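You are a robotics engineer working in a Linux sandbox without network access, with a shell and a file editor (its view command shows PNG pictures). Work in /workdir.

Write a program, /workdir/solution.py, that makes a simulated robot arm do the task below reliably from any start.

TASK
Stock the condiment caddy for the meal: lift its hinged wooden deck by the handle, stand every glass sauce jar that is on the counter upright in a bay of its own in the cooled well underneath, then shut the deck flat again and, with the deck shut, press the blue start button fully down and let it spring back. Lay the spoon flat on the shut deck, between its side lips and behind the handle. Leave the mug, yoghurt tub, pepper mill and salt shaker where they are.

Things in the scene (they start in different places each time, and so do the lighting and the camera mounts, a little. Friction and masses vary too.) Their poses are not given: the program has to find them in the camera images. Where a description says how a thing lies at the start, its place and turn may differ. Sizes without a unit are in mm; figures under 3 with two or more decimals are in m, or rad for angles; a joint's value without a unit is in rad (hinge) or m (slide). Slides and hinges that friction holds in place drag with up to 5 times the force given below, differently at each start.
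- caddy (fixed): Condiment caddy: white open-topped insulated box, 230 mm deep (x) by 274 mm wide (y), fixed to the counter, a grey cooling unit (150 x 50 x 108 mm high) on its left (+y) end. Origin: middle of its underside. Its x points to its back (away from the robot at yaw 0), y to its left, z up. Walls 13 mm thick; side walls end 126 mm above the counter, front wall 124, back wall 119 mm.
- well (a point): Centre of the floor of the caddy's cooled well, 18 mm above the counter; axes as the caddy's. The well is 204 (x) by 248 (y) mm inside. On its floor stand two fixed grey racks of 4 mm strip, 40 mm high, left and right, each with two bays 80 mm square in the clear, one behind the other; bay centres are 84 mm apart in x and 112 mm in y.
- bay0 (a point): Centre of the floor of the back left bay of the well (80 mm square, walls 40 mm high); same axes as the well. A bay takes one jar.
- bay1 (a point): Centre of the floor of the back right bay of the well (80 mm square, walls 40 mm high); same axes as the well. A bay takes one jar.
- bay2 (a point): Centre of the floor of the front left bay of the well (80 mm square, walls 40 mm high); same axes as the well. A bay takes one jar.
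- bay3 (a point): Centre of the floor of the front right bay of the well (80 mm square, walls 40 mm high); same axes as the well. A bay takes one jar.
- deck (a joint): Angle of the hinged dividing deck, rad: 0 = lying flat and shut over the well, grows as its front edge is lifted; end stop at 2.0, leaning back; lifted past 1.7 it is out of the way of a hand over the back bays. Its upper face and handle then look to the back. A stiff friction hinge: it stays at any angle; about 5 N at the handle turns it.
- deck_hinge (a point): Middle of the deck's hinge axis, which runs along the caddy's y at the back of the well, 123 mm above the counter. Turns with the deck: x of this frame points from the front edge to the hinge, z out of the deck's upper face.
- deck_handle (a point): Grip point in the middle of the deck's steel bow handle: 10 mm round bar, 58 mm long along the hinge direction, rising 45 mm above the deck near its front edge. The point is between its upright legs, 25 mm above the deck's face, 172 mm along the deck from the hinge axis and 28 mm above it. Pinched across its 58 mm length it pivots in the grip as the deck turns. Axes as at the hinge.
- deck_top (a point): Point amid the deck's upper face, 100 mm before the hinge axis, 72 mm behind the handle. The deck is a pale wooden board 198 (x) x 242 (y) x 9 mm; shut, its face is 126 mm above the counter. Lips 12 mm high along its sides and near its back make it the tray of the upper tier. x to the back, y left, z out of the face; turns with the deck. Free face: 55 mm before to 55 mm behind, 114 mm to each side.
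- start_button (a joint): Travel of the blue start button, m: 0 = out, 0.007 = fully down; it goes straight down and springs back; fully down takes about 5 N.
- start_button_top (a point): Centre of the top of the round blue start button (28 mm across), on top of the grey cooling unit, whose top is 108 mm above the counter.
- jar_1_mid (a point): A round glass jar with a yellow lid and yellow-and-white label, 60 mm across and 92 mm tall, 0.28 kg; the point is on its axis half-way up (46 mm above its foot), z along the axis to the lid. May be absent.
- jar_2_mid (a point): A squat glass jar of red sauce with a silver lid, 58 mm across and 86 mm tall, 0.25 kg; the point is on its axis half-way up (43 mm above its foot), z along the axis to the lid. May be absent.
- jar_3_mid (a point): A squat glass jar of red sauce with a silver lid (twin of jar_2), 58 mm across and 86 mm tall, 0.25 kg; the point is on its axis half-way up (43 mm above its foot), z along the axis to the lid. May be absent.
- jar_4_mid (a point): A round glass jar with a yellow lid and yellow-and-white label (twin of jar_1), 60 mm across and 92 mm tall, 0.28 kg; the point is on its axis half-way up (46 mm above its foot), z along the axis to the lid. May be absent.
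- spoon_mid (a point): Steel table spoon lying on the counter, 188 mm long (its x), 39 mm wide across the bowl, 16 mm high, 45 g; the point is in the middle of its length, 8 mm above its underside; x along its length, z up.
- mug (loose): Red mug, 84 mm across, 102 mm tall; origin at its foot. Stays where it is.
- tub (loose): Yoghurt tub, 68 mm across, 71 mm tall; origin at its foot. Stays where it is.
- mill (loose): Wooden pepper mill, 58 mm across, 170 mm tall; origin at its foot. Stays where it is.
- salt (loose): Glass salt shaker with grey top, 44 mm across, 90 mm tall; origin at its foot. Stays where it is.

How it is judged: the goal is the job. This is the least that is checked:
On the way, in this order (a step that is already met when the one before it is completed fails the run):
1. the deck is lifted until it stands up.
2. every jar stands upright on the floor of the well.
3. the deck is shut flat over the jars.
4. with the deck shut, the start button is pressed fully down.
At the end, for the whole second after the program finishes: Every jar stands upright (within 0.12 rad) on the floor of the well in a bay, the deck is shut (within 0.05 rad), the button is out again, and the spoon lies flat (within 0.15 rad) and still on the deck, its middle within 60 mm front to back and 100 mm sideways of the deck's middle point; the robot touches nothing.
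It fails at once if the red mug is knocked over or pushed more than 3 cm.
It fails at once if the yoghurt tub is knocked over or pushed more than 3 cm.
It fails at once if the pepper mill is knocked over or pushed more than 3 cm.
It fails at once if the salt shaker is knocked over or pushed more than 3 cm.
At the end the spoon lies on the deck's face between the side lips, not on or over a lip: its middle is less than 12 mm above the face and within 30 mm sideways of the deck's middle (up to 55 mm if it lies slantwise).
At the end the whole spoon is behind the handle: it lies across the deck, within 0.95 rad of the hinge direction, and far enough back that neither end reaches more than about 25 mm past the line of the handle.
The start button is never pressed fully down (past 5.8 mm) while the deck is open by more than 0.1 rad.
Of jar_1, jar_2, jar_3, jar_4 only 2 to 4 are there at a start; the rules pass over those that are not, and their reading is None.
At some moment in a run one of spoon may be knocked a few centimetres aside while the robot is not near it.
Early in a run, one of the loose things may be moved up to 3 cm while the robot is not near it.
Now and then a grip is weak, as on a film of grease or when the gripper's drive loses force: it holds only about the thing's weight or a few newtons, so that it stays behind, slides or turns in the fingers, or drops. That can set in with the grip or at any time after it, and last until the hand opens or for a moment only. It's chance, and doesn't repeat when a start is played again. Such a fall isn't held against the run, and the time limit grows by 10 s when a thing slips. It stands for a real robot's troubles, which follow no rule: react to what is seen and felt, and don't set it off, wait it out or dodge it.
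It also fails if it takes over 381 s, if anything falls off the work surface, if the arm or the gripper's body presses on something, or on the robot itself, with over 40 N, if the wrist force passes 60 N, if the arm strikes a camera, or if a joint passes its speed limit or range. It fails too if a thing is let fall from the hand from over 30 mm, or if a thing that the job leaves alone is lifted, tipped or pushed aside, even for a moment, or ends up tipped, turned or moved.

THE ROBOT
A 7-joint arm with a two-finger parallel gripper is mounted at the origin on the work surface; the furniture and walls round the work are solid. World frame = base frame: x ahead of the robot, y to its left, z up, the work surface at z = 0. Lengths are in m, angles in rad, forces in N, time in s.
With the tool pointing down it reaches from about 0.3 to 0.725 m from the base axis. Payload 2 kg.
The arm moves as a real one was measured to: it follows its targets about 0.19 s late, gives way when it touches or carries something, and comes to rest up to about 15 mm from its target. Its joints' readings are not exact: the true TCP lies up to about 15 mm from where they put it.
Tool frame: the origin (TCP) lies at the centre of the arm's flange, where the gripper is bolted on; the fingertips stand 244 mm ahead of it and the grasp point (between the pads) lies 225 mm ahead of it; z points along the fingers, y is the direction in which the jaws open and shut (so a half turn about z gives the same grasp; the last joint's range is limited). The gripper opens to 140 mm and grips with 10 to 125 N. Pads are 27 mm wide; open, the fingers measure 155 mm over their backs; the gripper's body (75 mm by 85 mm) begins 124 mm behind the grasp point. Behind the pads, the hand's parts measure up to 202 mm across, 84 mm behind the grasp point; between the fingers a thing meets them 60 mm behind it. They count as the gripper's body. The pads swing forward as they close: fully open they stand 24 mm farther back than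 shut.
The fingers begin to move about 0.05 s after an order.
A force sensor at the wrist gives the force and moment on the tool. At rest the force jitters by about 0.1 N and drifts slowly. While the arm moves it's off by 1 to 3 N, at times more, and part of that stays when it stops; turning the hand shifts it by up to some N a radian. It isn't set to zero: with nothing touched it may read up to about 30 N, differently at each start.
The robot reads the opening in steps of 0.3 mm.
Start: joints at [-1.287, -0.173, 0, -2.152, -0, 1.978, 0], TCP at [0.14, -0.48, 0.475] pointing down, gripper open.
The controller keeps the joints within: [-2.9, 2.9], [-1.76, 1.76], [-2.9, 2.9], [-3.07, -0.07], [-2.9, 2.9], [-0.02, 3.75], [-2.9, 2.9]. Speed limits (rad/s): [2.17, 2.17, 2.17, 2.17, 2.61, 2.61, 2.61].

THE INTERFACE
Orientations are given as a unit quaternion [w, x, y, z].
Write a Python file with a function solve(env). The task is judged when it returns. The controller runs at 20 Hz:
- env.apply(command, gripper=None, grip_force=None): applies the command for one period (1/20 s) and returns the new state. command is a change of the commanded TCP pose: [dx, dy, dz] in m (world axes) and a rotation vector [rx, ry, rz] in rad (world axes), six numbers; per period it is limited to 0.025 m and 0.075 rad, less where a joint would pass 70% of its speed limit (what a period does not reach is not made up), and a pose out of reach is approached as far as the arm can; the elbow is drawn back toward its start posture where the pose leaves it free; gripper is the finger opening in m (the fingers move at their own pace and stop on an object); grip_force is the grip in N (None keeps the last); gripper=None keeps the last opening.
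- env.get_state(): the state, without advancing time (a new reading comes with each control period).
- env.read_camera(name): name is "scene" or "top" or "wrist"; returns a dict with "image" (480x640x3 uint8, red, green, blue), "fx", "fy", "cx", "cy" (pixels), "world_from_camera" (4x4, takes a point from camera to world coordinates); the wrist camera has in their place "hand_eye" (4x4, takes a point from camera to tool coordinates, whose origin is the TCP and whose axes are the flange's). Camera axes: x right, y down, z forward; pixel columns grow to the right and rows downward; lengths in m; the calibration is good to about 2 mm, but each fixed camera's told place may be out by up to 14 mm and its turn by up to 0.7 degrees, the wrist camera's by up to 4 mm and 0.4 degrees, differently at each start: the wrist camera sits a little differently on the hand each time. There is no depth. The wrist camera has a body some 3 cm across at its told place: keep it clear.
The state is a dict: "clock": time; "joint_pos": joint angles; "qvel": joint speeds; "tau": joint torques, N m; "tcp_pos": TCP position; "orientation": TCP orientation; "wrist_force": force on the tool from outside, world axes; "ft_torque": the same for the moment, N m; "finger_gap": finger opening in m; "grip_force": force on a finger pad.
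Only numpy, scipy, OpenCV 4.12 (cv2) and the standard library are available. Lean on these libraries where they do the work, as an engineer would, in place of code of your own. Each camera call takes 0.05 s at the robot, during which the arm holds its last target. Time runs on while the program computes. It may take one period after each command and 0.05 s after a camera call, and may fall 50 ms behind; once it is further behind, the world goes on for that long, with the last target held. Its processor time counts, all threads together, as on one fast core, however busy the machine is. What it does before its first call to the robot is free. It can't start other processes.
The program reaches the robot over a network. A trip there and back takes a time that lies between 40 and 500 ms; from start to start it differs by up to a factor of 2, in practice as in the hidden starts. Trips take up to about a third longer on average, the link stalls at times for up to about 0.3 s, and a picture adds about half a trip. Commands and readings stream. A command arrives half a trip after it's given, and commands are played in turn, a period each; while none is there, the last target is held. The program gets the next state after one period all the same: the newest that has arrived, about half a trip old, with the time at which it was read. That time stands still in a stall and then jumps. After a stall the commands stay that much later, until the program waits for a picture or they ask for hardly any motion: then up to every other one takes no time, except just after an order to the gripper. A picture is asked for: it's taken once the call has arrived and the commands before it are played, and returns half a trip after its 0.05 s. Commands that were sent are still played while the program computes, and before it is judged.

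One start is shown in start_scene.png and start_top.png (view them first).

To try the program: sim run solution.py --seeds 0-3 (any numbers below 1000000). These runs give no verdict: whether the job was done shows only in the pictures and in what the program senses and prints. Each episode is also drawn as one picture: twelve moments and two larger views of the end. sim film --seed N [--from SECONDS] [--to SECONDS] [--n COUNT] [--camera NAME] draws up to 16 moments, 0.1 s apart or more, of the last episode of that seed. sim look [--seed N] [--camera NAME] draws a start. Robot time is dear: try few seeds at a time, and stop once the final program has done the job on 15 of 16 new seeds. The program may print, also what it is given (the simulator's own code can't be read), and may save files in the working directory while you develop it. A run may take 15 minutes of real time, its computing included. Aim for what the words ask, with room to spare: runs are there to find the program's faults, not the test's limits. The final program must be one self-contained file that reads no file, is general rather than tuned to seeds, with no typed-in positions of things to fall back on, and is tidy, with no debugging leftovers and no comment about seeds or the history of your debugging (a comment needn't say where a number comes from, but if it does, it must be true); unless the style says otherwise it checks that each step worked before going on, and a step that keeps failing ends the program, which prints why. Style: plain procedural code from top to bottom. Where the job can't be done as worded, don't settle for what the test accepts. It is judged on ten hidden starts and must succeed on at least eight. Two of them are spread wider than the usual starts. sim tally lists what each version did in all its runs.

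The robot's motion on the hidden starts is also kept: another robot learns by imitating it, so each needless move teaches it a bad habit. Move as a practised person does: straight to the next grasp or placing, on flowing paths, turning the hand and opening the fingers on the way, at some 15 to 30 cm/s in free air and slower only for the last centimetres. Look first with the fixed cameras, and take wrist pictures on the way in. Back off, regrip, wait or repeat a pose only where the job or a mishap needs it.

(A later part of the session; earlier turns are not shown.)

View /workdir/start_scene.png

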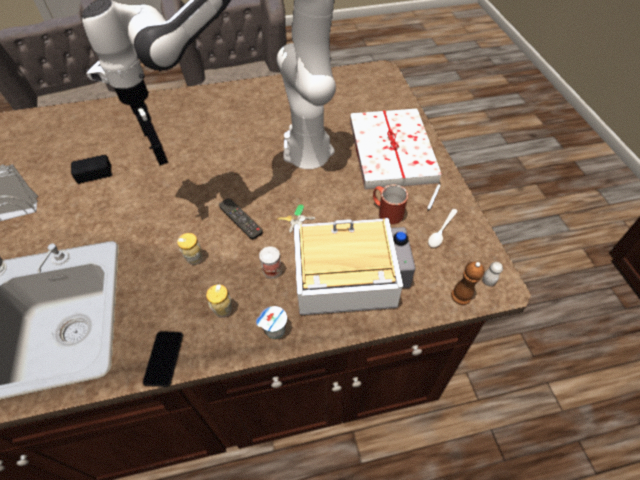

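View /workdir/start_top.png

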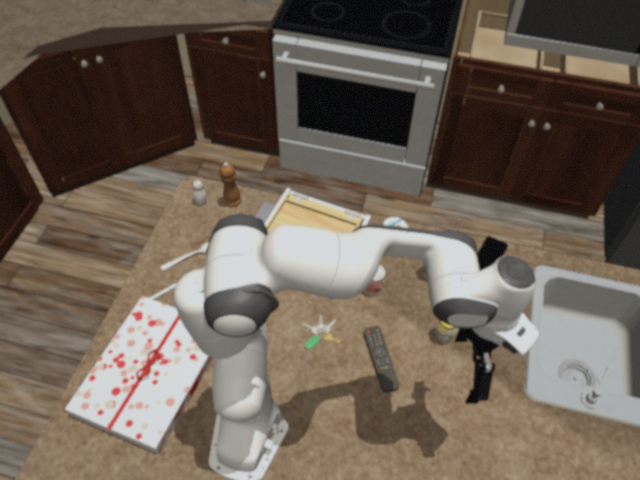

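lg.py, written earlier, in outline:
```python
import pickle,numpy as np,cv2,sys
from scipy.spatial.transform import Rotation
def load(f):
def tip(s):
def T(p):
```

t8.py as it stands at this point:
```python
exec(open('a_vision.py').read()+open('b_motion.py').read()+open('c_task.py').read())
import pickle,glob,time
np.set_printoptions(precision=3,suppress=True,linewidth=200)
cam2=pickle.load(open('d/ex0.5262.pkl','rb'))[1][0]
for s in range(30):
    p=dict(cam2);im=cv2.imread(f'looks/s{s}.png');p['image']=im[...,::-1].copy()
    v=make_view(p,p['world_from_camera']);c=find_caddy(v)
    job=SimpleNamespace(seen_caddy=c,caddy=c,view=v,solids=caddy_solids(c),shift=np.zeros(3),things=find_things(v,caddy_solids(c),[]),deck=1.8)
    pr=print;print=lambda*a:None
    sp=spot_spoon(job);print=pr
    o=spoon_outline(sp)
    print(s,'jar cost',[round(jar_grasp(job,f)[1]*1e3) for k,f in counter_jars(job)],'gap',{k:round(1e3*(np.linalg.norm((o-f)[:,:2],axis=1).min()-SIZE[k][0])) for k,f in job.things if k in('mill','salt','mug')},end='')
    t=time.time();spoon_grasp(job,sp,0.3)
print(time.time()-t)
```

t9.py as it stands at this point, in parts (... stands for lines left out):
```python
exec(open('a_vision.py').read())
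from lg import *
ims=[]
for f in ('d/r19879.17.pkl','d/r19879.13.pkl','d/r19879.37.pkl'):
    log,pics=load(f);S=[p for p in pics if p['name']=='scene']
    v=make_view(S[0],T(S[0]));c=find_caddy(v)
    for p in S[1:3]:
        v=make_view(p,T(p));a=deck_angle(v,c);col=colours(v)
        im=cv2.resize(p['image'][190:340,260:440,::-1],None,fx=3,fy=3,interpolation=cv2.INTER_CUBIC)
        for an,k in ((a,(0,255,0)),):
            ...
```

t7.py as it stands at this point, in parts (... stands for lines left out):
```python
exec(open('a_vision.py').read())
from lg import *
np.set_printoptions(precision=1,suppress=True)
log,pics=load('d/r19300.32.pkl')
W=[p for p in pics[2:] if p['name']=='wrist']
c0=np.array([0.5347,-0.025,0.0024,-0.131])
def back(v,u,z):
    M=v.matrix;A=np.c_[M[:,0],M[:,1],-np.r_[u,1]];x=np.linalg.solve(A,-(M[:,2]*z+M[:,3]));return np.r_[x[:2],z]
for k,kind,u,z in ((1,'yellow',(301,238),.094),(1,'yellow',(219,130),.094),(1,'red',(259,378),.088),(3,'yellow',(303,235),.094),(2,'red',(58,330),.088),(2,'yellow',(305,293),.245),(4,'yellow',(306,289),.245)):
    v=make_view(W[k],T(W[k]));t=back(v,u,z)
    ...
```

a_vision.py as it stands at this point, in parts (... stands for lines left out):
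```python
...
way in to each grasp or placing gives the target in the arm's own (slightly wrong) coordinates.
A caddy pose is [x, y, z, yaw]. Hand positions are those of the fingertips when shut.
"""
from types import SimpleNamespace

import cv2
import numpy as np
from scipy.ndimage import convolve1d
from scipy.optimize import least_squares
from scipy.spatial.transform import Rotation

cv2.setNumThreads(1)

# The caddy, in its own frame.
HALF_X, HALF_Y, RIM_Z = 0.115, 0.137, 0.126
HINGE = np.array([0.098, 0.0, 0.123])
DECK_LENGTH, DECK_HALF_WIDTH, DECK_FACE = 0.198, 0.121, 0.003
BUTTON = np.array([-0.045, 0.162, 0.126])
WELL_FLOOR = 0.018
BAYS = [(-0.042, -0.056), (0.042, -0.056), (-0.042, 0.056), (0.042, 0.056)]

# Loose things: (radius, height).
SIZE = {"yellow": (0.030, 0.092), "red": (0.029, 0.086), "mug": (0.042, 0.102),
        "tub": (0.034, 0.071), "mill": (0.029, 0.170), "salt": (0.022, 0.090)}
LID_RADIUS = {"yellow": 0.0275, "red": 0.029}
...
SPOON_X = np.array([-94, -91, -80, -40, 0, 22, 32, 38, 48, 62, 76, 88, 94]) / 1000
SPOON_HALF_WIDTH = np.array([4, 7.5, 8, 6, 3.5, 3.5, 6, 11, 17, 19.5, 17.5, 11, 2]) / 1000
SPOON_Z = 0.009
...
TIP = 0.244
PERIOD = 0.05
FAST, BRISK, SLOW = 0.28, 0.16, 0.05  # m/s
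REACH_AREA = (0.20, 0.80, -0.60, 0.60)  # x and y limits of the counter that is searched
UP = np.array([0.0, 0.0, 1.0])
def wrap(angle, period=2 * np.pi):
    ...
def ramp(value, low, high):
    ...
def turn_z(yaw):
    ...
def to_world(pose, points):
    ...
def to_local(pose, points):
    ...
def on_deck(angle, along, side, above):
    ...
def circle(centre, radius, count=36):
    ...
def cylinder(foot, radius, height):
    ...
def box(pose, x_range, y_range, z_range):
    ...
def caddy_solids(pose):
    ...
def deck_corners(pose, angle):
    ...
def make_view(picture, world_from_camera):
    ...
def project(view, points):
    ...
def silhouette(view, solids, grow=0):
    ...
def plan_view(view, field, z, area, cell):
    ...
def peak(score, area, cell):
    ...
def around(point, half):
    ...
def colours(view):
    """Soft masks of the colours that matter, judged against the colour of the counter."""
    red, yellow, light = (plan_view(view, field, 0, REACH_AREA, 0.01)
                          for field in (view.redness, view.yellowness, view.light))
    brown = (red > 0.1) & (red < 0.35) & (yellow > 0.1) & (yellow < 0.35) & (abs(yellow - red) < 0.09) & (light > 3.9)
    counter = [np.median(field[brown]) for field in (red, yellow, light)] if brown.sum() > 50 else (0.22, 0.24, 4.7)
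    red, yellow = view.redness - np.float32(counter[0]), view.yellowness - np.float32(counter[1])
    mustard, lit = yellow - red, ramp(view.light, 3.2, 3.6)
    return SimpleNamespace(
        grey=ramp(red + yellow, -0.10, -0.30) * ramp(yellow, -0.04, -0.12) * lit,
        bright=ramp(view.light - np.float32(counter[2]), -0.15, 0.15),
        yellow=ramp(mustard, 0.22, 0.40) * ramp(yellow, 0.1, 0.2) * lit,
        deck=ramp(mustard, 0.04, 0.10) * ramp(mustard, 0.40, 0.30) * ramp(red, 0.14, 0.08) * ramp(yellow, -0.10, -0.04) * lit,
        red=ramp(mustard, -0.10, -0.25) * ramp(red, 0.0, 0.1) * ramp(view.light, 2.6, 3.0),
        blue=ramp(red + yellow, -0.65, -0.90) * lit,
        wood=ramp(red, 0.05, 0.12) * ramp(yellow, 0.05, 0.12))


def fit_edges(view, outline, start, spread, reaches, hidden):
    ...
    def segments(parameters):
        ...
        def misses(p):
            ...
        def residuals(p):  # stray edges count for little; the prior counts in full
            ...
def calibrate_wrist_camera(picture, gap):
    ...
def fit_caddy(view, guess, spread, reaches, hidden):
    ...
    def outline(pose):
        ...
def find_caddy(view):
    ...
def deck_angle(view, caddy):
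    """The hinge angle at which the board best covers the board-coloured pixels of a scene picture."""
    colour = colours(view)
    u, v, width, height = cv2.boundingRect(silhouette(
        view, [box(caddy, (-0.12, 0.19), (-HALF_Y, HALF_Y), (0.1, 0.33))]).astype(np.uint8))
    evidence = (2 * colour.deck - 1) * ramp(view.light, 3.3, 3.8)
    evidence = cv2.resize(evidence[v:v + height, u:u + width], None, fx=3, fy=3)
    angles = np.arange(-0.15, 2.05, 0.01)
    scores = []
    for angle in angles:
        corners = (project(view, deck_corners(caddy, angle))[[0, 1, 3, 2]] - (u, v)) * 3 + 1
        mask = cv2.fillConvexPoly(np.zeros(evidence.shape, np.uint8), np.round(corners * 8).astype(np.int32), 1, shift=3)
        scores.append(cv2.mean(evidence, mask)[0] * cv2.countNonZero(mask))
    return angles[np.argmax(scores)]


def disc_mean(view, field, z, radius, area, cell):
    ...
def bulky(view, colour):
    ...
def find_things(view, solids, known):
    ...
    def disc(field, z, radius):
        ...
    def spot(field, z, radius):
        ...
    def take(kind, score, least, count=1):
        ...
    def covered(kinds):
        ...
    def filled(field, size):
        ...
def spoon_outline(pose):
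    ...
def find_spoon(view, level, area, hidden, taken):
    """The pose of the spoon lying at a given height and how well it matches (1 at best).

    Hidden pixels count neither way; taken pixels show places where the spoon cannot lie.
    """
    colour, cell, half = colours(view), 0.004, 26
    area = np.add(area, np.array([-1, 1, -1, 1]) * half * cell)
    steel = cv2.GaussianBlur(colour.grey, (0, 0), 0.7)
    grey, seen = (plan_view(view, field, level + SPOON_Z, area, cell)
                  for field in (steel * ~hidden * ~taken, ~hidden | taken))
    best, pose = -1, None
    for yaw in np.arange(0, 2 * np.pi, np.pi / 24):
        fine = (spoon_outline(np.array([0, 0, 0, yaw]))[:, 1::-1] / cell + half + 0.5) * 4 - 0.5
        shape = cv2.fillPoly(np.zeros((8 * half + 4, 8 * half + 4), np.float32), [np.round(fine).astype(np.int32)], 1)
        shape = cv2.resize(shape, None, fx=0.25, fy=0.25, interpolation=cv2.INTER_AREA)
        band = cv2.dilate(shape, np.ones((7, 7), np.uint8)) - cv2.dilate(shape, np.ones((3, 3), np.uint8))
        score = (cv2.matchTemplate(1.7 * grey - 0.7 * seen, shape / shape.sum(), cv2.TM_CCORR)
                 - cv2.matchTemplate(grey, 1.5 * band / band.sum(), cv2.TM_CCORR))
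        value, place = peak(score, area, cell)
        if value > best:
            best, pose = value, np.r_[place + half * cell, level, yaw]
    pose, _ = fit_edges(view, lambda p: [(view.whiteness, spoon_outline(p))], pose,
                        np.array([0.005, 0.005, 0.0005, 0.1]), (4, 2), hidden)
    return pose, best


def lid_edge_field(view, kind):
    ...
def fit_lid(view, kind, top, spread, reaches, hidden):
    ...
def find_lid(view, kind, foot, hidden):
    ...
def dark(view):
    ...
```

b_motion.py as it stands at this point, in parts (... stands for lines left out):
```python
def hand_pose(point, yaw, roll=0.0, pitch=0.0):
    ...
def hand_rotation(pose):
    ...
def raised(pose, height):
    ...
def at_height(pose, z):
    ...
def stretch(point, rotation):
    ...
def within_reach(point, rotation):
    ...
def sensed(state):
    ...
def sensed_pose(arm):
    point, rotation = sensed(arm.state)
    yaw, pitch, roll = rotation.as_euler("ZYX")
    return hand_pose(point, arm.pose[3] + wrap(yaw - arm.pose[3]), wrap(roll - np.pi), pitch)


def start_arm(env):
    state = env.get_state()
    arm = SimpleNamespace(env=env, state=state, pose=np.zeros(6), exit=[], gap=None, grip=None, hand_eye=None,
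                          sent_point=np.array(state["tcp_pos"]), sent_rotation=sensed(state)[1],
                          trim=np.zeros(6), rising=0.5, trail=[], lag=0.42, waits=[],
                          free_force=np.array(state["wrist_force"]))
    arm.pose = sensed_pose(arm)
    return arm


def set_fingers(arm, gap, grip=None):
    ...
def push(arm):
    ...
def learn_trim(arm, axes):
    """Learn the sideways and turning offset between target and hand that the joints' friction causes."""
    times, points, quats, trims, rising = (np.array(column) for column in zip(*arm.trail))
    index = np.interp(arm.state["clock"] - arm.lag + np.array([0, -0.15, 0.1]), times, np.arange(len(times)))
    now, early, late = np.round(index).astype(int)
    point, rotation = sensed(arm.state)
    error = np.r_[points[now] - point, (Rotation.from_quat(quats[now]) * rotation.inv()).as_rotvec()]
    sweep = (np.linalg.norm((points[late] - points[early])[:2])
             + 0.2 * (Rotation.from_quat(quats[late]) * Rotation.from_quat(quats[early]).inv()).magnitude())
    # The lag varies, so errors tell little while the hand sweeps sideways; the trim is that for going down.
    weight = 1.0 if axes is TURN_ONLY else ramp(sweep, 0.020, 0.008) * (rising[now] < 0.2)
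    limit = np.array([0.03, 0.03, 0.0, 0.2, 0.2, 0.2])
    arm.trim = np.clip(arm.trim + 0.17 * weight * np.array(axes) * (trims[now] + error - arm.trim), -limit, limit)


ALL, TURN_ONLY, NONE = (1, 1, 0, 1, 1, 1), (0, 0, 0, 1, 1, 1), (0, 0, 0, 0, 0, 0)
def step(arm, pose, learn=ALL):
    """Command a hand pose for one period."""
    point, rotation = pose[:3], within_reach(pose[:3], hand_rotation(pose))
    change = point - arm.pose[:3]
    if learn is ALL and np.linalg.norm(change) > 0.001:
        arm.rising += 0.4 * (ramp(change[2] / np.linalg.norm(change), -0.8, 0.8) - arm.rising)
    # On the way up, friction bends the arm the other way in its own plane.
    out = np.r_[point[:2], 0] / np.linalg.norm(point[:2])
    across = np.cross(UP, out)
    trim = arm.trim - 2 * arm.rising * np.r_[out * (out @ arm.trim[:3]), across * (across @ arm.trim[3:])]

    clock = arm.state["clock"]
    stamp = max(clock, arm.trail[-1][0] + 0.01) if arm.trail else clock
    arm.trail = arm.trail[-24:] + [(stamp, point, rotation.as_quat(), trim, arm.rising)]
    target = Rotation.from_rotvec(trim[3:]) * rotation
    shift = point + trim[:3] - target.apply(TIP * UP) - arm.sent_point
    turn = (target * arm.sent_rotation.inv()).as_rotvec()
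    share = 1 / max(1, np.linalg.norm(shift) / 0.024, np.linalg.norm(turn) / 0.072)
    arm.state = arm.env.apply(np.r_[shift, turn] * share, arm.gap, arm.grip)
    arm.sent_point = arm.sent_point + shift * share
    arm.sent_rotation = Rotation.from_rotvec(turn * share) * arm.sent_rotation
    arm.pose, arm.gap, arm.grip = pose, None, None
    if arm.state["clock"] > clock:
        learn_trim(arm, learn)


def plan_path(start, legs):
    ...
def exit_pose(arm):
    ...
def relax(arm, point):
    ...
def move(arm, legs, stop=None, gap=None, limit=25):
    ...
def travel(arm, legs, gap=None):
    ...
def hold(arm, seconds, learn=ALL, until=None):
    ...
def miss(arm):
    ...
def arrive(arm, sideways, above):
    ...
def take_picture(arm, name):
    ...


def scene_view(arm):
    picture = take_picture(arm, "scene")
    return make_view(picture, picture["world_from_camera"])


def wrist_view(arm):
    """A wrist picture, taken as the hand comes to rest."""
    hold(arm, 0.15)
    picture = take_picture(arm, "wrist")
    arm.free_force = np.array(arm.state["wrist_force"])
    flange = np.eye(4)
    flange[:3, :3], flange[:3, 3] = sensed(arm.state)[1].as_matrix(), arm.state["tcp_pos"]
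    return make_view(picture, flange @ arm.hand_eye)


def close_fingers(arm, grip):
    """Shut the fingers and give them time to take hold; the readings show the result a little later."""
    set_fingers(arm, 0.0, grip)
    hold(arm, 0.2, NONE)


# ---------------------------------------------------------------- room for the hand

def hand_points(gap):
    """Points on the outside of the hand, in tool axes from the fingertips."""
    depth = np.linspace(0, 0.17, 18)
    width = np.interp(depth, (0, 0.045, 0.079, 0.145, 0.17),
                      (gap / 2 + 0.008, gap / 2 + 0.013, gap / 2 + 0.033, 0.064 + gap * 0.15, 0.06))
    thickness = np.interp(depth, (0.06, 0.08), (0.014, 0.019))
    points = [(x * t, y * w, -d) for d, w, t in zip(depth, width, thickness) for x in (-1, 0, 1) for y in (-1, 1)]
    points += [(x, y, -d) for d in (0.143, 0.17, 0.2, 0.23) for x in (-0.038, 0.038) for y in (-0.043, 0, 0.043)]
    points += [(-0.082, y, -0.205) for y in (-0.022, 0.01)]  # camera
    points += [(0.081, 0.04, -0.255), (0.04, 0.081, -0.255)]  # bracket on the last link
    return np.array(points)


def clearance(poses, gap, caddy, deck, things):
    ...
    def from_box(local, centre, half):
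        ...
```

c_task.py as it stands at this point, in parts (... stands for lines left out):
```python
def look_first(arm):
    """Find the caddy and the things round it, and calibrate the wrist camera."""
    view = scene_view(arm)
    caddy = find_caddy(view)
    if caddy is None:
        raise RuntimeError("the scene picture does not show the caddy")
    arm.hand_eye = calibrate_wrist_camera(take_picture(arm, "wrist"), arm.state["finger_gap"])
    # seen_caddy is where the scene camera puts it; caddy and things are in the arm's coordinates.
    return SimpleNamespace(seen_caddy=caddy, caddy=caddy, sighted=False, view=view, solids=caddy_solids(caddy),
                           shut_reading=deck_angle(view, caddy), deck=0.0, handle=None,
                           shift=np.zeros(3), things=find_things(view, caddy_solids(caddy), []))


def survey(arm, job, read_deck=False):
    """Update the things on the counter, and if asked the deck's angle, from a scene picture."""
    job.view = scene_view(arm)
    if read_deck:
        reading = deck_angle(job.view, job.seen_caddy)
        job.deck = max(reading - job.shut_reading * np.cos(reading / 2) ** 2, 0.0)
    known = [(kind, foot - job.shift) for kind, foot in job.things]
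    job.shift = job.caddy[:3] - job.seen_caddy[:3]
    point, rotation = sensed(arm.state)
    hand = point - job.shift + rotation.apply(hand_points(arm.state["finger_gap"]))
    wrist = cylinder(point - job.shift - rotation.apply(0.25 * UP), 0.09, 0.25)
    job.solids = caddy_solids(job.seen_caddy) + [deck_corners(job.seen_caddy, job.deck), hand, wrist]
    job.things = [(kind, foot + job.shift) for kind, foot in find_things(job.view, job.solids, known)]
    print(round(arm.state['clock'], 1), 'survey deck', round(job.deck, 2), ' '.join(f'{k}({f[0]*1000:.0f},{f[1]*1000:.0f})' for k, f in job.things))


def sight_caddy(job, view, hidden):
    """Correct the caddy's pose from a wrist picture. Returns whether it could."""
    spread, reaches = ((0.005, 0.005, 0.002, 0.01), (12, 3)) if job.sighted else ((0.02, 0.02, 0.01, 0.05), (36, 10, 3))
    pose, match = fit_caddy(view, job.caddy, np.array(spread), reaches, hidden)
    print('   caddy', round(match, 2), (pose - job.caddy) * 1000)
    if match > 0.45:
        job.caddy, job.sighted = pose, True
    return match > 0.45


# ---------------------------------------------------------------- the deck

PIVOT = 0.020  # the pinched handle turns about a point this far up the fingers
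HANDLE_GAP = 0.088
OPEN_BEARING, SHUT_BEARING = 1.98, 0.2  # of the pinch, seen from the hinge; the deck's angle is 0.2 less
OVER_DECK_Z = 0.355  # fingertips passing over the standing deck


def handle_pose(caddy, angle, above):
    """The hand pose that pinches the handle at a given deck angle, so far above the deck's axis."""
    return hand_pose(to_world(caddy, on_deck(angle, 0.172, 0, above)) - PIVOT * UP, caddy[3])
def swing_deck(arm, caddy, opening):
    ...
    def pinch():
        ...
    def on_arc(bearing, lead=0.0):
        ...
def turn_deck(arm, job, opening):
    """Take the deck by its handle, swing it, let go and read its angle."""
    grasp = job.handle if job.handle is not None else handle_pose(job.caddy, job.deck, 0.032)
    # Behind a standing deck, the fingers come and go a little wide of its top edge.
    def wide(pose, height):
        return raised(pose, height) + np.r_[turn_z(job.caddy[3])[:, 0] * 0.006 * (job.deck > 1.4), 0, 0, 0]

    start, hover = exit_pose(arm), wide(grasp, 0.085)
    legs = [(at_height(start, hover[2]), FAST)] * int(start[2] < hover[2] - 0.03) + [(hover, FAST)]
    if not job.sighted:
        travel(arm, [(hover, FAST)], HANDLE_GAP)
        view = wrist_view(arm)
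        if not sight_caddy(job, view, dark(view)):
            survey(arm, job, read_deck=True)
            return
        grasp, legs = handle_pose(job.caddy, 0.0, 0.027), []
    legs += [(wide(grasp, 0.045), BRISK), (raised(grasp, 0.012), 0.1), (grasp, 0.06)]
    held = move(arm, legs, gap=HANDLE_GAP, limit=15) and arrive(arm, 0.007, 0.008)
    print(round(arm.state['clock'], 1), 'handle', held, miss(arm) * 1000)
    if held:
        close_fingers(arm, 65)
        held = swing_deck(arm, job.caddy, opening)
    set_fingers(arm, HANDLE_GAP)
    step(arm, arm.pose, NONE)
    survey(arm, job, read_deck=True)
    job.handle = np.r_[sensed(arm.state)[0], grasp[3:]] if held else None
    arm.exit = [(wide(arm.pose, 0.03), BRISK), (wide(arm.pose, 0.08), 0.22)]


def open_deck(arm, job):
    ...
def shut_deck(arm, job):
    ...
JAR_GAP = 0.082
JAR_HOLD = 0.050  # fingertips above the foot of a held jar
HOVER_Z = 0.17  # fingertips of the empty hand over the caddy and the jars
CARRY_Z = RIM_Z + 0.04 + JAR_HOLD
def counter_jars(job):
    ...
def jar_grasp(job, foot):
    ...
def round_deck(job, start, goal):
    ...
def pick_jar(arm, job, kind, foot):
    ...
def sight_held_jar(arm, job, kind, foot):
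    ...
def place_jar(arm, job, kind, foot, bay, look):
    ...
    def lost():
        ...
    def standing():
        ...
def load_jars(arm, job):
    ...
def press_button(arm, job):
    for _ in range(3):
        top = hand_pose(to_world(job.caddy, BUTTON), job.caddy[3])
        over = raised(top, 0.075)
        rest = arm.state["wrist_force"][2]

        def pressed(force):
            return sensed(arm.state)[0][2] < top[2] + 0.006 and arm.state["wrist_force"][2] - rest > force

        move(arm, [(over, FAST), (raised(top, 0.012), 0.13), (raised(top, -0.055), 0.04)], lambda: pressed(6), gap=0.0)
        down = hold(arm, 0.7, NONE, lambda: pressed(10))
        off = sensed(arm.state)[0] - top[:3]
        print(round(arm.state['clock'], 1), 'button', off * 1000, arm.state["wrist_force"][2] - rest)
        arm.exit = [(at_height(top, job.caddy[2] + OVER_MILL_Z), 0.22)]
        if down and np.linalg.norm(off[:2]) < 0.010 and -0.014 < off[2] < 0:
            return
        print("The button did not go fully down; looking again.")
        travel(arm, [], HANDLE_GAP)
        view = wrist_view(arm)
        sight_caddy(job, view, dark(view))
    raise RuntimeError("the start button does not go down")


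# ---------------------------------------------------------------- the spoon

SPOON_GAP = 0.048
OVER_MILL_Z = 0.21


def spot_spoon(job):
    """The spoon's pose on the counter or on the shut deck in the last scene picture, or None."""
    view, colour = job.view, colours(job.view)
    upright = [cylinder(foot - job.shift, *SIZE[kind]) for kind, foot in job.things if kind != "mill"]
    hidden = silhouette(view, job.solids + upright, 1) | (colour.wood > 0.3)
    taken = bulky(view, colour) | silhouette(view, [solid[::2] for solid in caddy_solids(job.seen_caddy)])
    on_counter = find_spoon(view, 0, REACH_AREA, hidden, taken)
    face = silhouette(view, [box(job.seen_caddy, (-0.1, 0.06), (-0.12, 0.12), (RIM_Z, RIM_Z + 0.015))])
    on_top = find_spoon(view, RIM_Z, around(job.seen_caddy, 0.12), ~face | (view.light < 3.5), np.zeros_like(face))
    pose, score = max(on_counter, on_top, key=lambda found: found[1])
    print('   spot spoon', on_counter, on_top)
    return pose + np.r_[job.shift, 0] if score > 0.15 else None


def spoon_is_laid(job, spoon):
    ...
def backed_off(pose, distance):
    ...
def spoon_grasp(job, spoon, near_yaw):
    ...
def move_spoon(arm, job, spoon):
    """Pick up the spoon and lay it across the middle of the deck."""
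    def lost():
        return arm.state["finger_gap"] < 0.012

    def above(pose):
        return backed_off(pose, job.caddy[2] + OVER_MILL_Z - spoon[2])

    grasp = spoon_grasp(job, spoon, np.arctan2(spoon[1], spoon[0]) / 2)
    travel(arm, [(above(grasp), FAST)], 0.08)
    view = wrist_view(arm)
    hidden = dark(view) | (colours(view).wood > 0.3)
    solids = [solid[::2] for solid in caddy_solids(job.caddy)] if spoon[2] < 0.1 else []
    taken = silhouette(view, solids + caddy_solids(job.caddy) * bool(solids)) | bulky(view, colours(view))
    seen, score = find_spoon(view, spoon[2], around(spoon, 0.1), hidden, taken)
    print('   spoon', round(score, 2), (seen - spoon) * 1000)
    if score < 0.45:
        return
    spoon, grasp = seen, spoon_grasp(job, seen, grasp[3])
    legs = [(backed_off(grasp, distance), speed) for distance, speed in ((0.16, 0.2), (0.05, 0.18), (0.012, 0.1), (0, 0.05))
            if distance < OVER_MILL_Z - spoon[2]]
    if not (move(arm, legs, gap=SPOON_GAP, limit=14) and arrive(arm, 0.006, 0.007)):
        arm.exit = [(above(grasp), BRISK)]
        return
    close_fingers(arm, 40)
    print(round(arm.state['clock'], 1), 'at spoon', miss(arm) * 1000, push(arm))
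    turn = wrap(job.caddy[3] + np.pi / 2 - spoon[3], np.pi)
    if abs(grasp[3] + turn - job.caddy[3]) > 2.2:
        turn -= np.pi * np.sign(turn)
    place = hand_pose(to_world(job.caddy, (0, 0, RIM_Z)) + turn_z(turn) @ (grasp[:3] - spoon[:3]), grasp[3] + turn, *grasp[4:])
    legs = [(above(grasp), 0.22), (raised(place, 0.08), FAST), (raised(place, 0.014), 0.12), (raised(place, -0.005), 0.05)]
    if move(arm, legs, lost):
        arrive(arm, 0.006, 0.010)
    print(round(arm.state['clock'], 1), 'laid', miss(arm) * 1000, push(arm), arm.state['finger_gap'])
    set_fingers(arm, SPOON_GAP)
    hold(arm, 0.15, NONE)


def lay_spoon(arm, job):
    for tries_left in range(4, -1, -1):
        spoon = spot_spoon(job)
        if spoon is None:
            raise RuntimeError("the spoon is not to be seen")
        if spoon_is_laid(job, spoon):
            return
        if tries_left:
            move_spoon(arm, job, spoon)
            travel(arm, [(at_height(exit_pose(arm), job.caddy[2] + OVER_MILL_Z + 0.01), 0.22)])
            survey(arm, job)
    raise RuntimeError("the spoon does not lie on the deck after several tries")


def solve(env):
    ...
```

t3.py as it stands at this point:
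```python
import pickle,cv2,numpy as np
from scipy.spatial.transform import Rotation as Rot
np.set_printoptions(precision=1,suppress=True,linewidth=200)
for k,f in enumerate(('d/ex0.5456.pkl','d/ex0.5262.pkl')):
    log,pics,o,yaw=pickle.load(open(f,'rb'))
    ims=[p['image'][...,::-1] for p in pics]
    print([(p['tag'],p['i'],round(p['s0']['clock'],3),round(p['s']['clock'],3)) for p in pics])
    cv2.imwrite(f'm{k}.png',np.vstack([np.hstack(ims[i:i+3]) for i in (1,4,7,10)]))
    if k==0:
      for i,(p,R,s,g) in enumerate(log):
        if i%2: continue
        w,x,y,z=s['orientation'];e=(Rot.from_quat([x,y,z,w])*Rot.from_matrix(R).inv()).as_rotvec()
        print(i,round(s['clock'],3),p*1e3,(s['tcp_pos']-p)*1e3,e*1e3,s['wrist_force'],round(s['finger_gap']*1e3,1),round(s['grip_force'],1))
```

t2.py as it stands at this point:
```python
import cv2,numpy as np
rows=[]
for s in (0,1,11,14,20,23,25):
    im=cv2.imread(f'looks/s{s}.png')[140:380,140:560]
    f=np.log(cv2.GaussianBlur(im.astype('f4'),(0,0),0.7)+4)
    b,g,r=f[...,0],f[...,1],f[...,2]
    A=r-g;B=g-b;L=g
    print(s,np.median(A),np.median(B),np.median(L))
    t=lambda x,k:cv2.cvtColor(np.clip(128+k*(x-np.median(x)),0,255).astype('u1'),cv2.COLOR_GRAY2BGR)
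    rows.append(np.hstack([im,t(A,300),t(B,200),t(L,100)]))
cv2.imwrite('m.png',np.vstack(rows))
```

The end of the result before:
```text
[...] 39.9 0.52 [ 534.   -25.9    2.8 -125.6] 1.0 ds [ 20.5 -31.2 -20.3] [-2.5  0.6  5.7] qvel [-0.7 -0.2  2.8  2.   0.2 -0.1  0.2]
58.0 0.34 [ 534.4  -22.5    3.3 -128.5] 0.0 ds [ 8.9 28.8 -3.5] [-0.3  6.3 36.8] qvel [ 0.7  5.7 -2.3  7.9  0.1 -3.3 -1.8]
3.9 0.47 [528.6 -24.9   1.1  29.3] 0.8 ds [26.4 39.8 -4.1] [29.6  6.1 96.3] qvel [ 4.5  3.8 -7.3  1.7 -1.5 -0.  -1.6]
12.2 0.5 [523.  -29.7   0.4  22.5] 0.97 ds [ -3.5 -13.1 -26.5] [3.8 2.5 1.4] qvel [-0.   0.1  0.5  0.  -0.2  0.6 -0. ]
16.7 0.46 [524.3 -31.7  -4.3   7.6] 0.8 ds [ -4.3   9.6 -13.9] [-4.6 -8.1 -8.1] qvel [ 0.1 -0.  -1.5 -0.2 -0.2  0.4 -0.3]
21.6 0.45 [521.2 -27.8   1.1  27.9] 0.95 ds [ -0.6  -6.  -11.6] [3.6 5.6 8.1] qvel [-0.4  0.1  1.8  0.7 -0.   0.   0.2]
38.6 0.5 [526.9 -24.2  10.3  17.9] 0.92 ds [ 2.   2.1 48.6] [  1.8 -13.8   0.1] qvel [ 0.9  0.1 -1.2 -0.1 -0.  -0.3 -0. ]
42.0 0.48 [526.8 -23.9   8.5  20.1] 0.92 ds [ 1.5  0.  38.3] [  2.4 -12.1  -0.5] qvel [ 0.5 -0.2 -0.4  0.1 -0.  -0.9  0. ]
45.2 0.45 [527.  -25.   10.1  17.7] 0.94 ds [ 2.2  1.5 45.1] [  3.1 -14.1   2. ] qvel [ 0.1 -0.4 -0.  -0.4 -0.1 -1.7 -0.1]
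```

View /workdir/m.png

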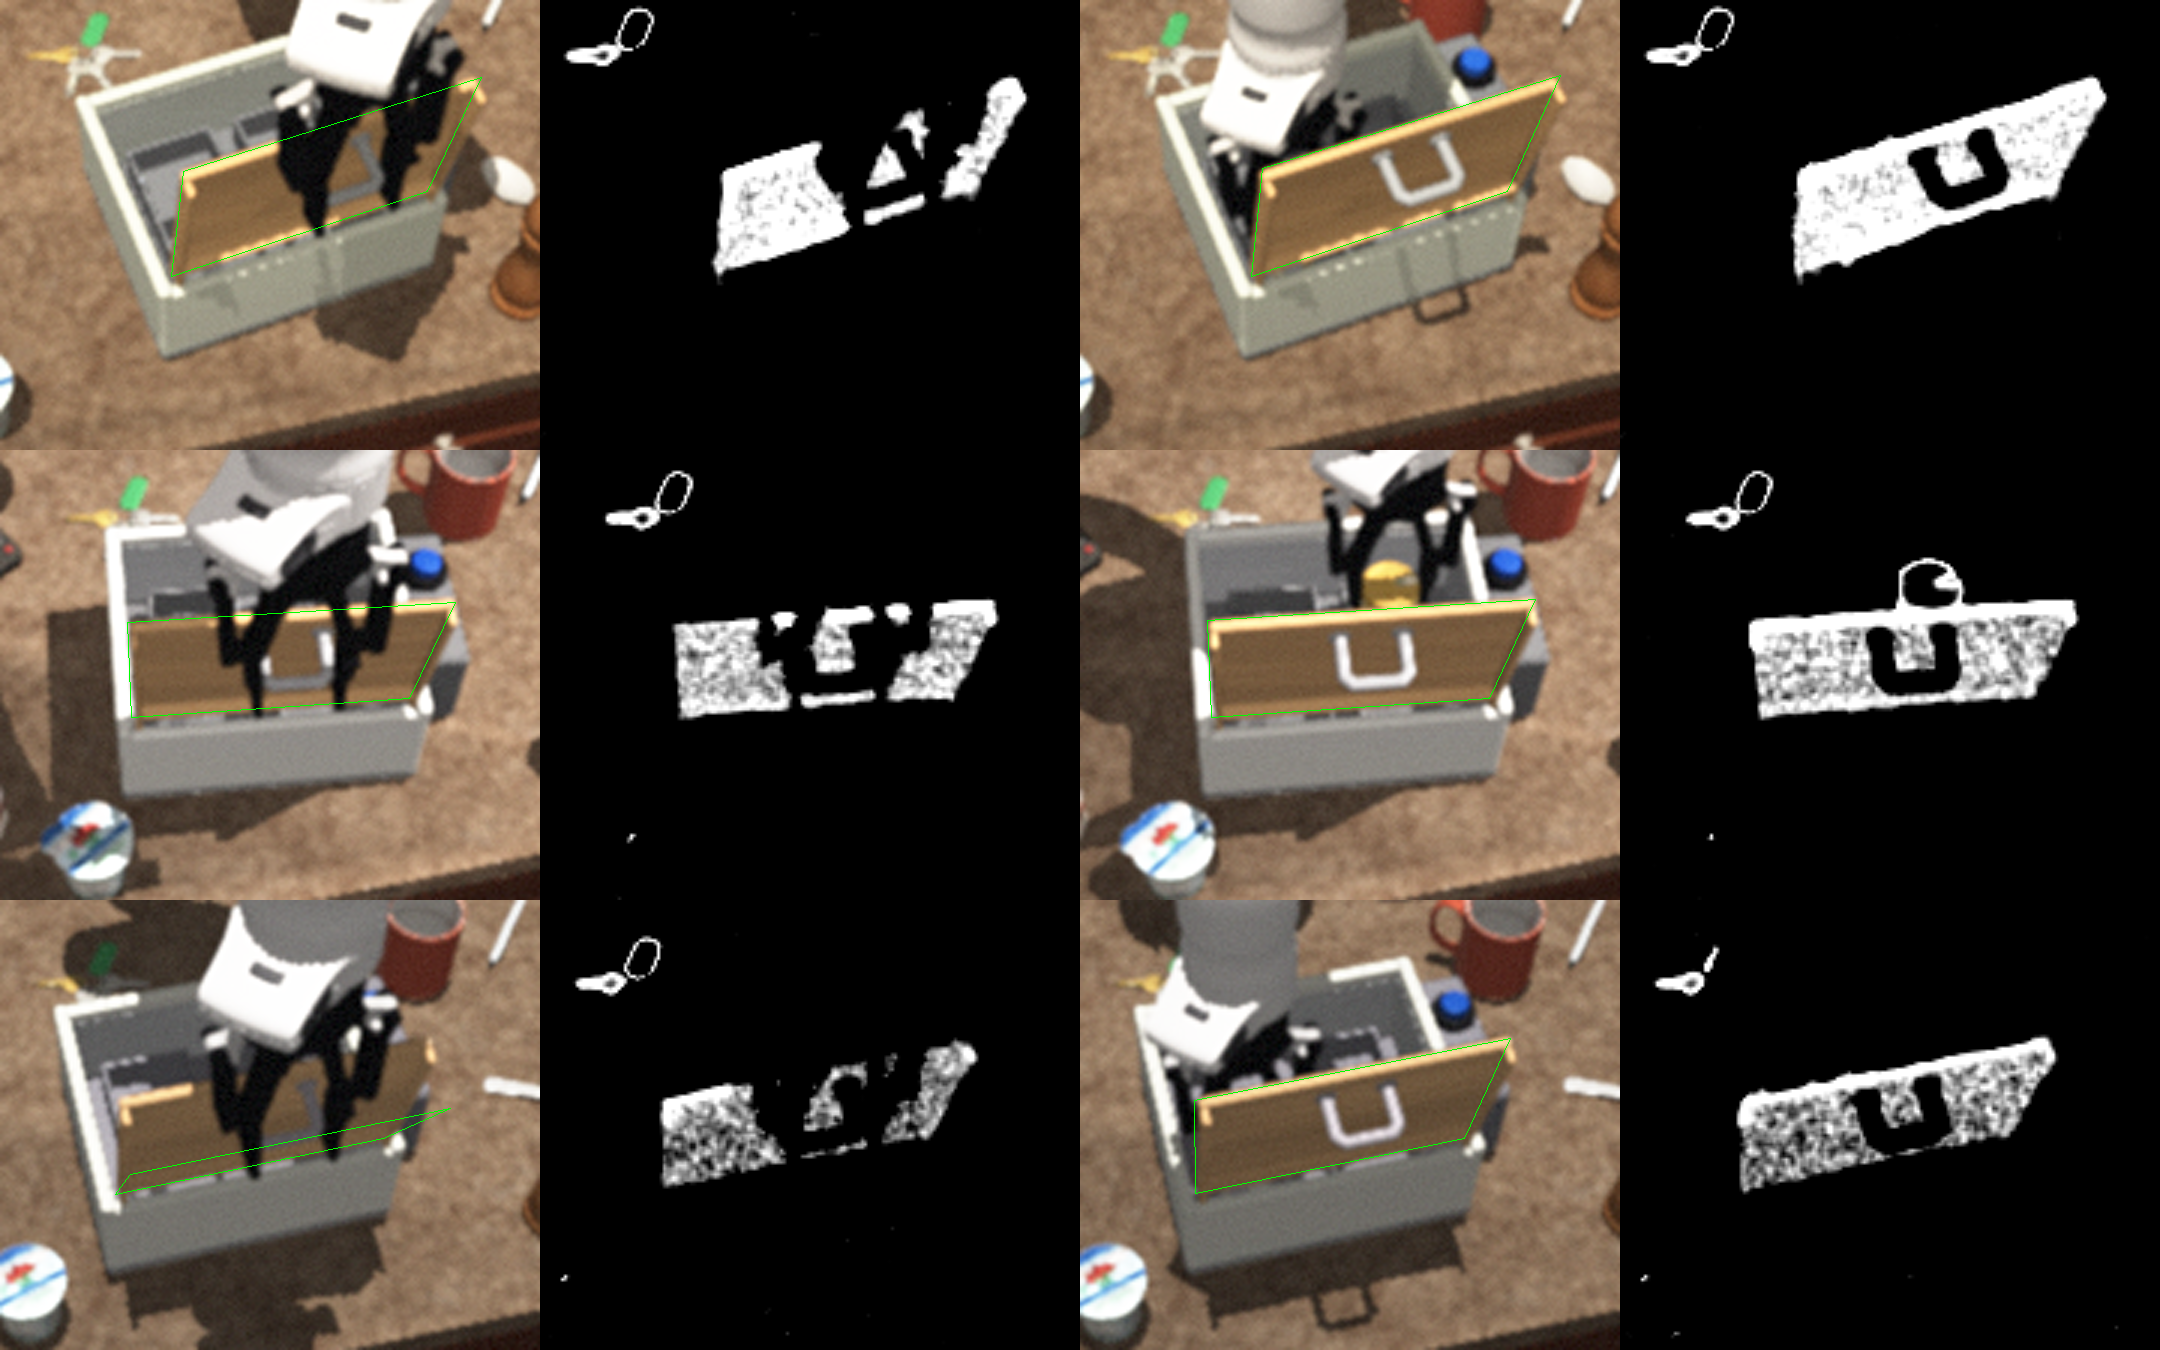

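```bash
cd /workdir; cat > t10.py <<'E'
exec(open('a_vision.py').read())
from lg import *
from scipy.interpolate import CubicHermiteSpline
def Th(p,log,back):
    i=p['i'];s0=p['s0'];prev=[l[2] for l in log[max(0,i-8):i] if l[2]['clock']<s0['clock']-0.04][-1]
    b,rb=tip(p['s'])
    def rel(s): a,r=tip(s);return np.r_[a-b,(r*rb.inv()).as_rotvec()]
    v0=(rel(s0)-rel(prev))/(s0['clock']-prev['clock'])
    d=CubicHermiteSpline([s0['clock'],p['s']['clock']],[rel(s0),np.zeros(6)],[v0,np.zeros(6)])(p['s']['clock']-back)
    r=Rotation.from_rotvec(d[3:])*rb;M=np.eye(4);M[:3,:3]=r.as_matrix();M[:3,3]=b+d[:3]-r.apply([0,0,.244]);return M@p['he']
D=[load(f) for f in ('d/r19879.17.pkl','d/r19879.13.pkl','d/r19879.37.pkl','d/r19300.32.pkl')]
def run(k1,back,show=False):
  E=[];M=[]
  for log,pics in D:
    c=None;Q=[]
    for p in pics[2:]:
        if p['name']!='wrist':continue
        K=np.array([[p['fx'],0,p['cx']],[0,p['fy'],p['cy']],[0,0,1]])
        v=make_view(dict(p,image=cv2.undistort(p['image'],K,np.array([k1,0,0,0]))),Th(p,log,back))
        if c is None: c=fit_caddy(v,find_caddy(make_view(pics[0],T(pics[0]))),np.array([.02,.02,.01,.05]),(36,10,3),dark(v))[0]
        q,m=fit_caddy(v,c,np.array([.01,.01,.005,.03]),(15,3),dark(v))
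        if m>0.6 and np.linalg.norm(v.eye[:2]-c[:2])<0.24:
            Q.append(q);M.append(m)
            if show: print(round(p['s']['clock'],1),q*1e3,round(m,2))
    E.append(Q-np.mean(Q,0))
  print(k1,back,np.vstack(E).std(0)*1e3,np.mean(M).round(3))
np.set_printoptions(precision=2)
for k1 in (-.09,-.06,-.04,-.02,0,.03): run(k1,.16)
for b in (0,.1,.13,.19,.22): run(-.04,b)
run(-.04,.16,True)
E
python3 t10.py
```

```text
-0.09 0.16 [ 0.9   2.41  3.41 12.7 ] 0.766
-0.06 0.16 [0.75 2.18 2.8  7.54] 0.775
-0.04 0.16 [0.75 1.91 2.46 5.06] 0.797
-0.02 0.16 [0.79 1.86 2.14 3.32] 0.823
0 0.16 [0.82 2.13 2.3  3.63] 0.849
0.03 0.16 [0.88 2.24 2.5  5.53] 0.869
-0.04 0 [1.44 2.3  3.67 7.4 ] 0.804
-0.04 0.1 [1.19 1.59 2.9  6.32] 0.798
-0.04 0.13 [0.99 1.61 2.53 5.5 ] 0.795
-0.04 0.19 [0.55 3.05 2.8  4.51] 0.789
-0.04 0.22 [0.7  4.22 3.15 5.  ] 0.79
3.7 [541.47   5.33   5.5  134.88] 0.87
16.3 [540.33   9.67   4.73 130.  ] 0.68
40.9 [540.72  10.78  -0.47 123.12] 0.94
3.6 [ 532.88  -25.95    7.82 -131.81] 0.65
16.7 [ 531.53  -23.35    7.63 -135.46] 0.85
3.9 [526.54 -29.45   5.38  25.77] 0.76
16.7 [524.32 -27.09   4.7   17.68] 0.72
38.6 [525.52 -22.7    9.44  11.25] 0.86
42.0 [525.72 -25.65  10.23   7.62] 0.86
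45.2 [525.66 -29.35   8.73   9.28] 0.81
3.6 [ 533.46  -24.1     7.64 -128.79] 0.66
16.8 [ 531.04  -23.65    4.38 -127.06] 0.77
27.1 [ 531.29  -23.6     7.23 -131.98] 0.78
40.3 [ 531.18  -21.77   12.84 -139.09] 0.81
50.9 [ 532.42  -23.14    4.87 -132.29] 0.93
-0.04 0.16 [0.75 1.91 2.46 5.06] 0.797
```

```bash
cd /workdir; python3 - <<'E'
s=open('a_vision.py').read()
s=s.replace("BUTTON = np.array([-0.045, 0.162, 0.126])","BUTTON = np.array([-0.045, 0.162, 0.128])")
s=s.replace("from scipy.ndimage","from scipy.interpolate import CubicHermiteSpline\nfrom scipy.ndimage")
s=s.replace("deck=ramp(mustard, 0.04, 0.10) * ramp(mustard, 0.40, 0.30)","deck=ramp(cv2.blur(mustard, (3, 3)), 0.03, 0.075) * ramp(mustard, 0.40, 0.30)")
s=s.replace("ramp(yellow, -0.10, -0.04) * lit,\n        red","ramp(yellow, -0.12, -0.06) * lit,\n        red")
s=s.replace("evidence = (2 * colour.deck - 1) *","evidence = (colour.deck - 0.4) *")
s=s.replace('''    grey, seen = (plan_view(view, field, level + SPOON_Z, area, cell)
                  for field in (steel * ~hidden * ~taken, ~hidden | taken))
''','''    steel *= ~hidden & ~taken
    shine = ramp(view.light - cv2.blur(view.light, (41, 41)), -0.45, -0.15)
    grey, shiny, seen = (plan_view(view, field, level + SPOON_Z, area, cell)
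                         for field in (steel, steel * shine, ~hidden | taken))
''').replace("1.7 * grey - 0.7 * seen","1.7 * shiny - 0.7 * seen")
open('a_vision.py','w').write(s)

s=open('b_motion.py').read()
a=s.index('def wrist_view');b=s.index('def close_fingers')
s=s[:a]+'''def wrist_view(arm):
    """A wrist picture, taken as the hand comes to rest."""
    hold(arm, 0.1)
    earlier, before = arm.earlier, arm.state
    picture = take_picture(arm, "wrist")
    arm.free_force = np.array(arm.state["wrist_force"])
    point, rotation = sensed(arm.state)

    def offset(state):
        then, turned = sensed(state)
        return np.r_[then - point, (turned * rotation.inv()).as_rotvec()]

    # The picture is about half a trip older than the reading that comes with it.
    speed = (offset(before) - offset(earlier)) / (before["clock"] - earlier["clock"])
    end = max(arm.state["clock"], before["clock"] + PERIOD)
    glide = CubicHermiteSpline([before["clock"], end], [offset(before), np.zeros(6)], [speed, np.zeros(6)])
    back = glide(max(end - 0.03 - (arm.lag - 0.22) / 2, before["clock"]))
    rotation = Rotation.from_rotvec(back[3:]) * rotation
    flange = np.eye(4)
    flange[:3, :3], flange[:3, 3] = rotation.as_matrix(), point + back[:3] - rotation.apply(TIP * UP)
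    view = make_view(picture, flange @ arm.hand_eye)
    view.hand = point + back[:3], rotation
    return view


'''+s[b:]
s=s.replace('''    clock = arm.state["clock"]
    stamp''','''    before, clock = arm.state, arm.state["clock"]
    stamp''').replace('''    if arm.state["clock"] > clock:
''','''    if arm.state["clock"] > clock:
        arm.earlier = before
''').replace("state=state, pose","state=state, earlier=state, pose")
open('b_motion.py','w').write(s)

s=open('c_task.py').read()
s=s.replace('''    point, rotation = sensed(arm.state)
    axes, height''','''    point, rotation = view.hand
    axes, height''')
s=s.replace("job.caddy, job.sighted = pose, True","job.caddy, job.sighted = (pose + job.caddy) / 2 if job.sighted else pose, True")
s=s.replace("OPEN_BEARING, SHUT_BEARING = 1.98, 0.2","OPEN_BEARING, SHUT_BEARING = 2.03, 0.2")
s=s.replace('''    grasp = job.handle if job.handle is not None else handle_pose(job.caddy, job.deck, 0.032)
''','''    grasp = handle_pose(job.caddy, job.deck, 0.031)
''')
s=s.replace('''    job.handle = np.r_[sensed(arm.state)[0], grasp[3:]] if held else None
''','''    x, _, z = to_local(job.caddy, sensed(arm.state)[0] + PIVOT * UP) - HINGE
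    felt = np.arctan2(z, -x) - 0.23
    print('   felt', felt)
    if held and opening and abs(felt - job.deck) < 0.12:
        job.deck = (job.deck + felt) / 2
''').replace("deck=0.0, handle=None,","deck=0.0,")
s=s.replace("top[2] + 0.006 and","top[2] + 0.010 and").replace("-0.014 < off[2] < 0:","-0.015 < off[2] < 0.003:")
s=s.replace('''def spot_spoon(job):
    """The spoon's pose on the counter or on the shut deck in the last scene picture, or None."""''','''def spot_spoon(job, carried):
    """The spoon's pose in the last scene picture, or None. Once carried, it may be on the shut deck."""''')
a=s.index("    on_counter = find_spoon");b=s.index("    return pose + np.r_[job.shift, 0]")
s=s[:a]+'''    found = [find_spoon(view, 0, REACH_AREA, hidden, taken)]
    if carried:
        hidden = off_deck(view, job.seen_caddy)
        found.append(find_spoon(view, RIM_Z, around(job.seen_caddy, 0.12), hidden, np.zeros_like(hidden)))
    pose, score = max(found, key=lambda candidate: candidate[1])
    print('   spot spoon', round(score, 2), [round(f[1], 2) for f in found], to_local(job.seen_caddy, pose[:3]) * 1000, round(wrap(pose[3] - job.caddy[3], np.pi), 2))
'''+s[b:]
s=s.replace('''def spot_spoon(''','''def off_deck(view, caddy):
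    """Mask of all but the bare face of the shut deck."""
    face = box(caddy, (-0.095, 0.06), (-0.117, 0.117), (RIM_Z, RIM_Z + 0.003))
    handle = box(caddy, (-0.082, -0.066), (-0.032, 0.032), (RIM_Z, RIM_Z + 0.045))
    return ~silhouette(view, [face]) | silhouette(view, [handle], 1) | dark(view)


def spot_spoon(''')
s=s.replace('''    hidden = dark(view) | (colours(view).wood > 0.3)
    solids = [solid[::2] for solid in caddy_solids(job.caddy)] if spoon[2] < 0.1 else []
    taken = silhouette(view, solids + caddy_solids(job.caddy) * bool(solids)) | bulky(view, colours(view))
''','''    colour = colours(view)
    hidden, taken = dark(view) | (colour.wood > 0.3), bulky(view, colour)
    if spoon[2] > 0.1:
        hidden = off_deck(view, job.caddy)
    else:
        taken |= silhouette(view, caddy_solids(job.caddy))
''')
s=s.replace("spoon = spot_spoon(job)","spoon = spot_spoon(job, carried=tries_left < 4)")
s=s.replace("    print(round(arm.state['clock'], 1), 'survey deck', round(job.deck, 2), ' '.join(f'{k}({f[0]*1000:.0f},{f[1]*1000:.0f})' for k, f in job.things))",
"    print(round(arm.state['clock'], 1), 'survey deck', round(job.deck, 2), ' '.join(k + ''.join(f'[moved {d*1000:.0f}]' for d in [min([np.linalg.norm(f - job.shift - g) for n, g in known if n == k] + [1])] if d > 0.008) for k, f in job.things))")
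open('c_task.py','w').write(s)
E
cat > t9.py <<'E'
exec(open('a_vision.py').read()+open('b_motion.py').read()+open('c_task.py').read())
from lg import *
for f in ('d/r19879.17.pkl','d/r19879.13.pkl','d/r19879.37.pkl'):
    log,pics=load(f);S=[p for p in pics if p['name']=='scene']
    c=find_caddy(make_view(S[0],T(S[0])))
    print([round(deck_angle(make_view(p,T(p)),c),2) for p in S])
cam2=pickle.load(open('d/ex0.5262.pkl','rb'))[1][0];r=[]
for s in range(30):
    p=dict(cam2);im=cv2.imread(f'looks/s{s}.png');p['image']=im[...,::-1].copy()
    v=make_view(p,p['world_from_camera']);c=find_caddy(v)
    job=SimpleNamespace(seen_caddy=c,caddy=c,view=v,solids=caddy_solids(c),shift=np.zeros(3),things=find_things(v,caddy_solids(c),[]),deck=1.8)
    print(s,round(deck_angle(v,c),2),end='');spot_spoon(job,True)
E
python3 t9.py | sed 's/np.float64//g'; python3 -c "
import cv2,numpy as np
cv2.imwrite('m.png',np.vstack([cv2.imread(f'pics/film_9_{i}.png')[675:] for i in (1,2)]))"
```

View /workdir/m.png

```text
[(-0.02), (1.72), (1.7), (1.71), (0.35), (-0.03), (-0.03)]
[(-0.03), (1.75), (1.74), (1.74), (1.74), (1.74), (-0.04), (-0.04)]
[(-0.03), (1.77), (1.75), (1.75), (-0.04)]
0 0.07   spot spoon 0.79 [0.79, 0.0] [-168.8  358.9   -1. ] -0.52
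1 0.0   spot spoon 0.68 [0.68, 0.0] [114.1 272.3  -0.3] 0.24
2 -0.03   spot spoon 0.58 [0.58, 0.1] [-67.7 391.7  -0.4] 0.23
3 -0.04   spot spoon 0.59 [0.59, 0.07] [ 38.8 356.6   2.6] 1.09
4 0.04   spot spoon 0.79 [0.79, 0.0] [-20.8 300.9   0.3] 0.26
5 0.19   spot spoon 0.83 [0.83, 0.0] [ 52.4 283.9  -1.3] -0.63
6 -0.04   spot spoon 0.52 [0.52, 0.09] [ -4.9 310.8   2.8] 0.11
7 0.13   spot spoon 0.67 [0.67, 0.0] [-122.2  254.4   -0.5] 0.23
8 0.13   spot spoon 0.73 [0.73, 0.0] [-128.6  440.1   -0.1] 0.06
9 0.13   spot spoon 0.75 [0.75, 0.0] [ 49.4 348.3   0.8] 1.48
10 0.05   spot spoon 0.68 [0.68, 0.0] [-111.5  353.4   -2.2] -0.07
Traceback (most recent call last):
  File "/workdir/t9.py", line 11, in <module>
    job=SimpleNamespace(seen_caddy=c,caddy=c,view=v,solids=caddy_solids(c),shift=np.zeros(3),things=find_things(v,caddy_solids(c),[]),deck=1.8)
                                                           ~~~~~~~~~~~~^^^
  File "<string>", line 88, in caddy_solids
  File "<string>", line 84, in box
  File "<string>", line 60, in to_world
TypeError: 'NoneType' object is not subscriptable
```

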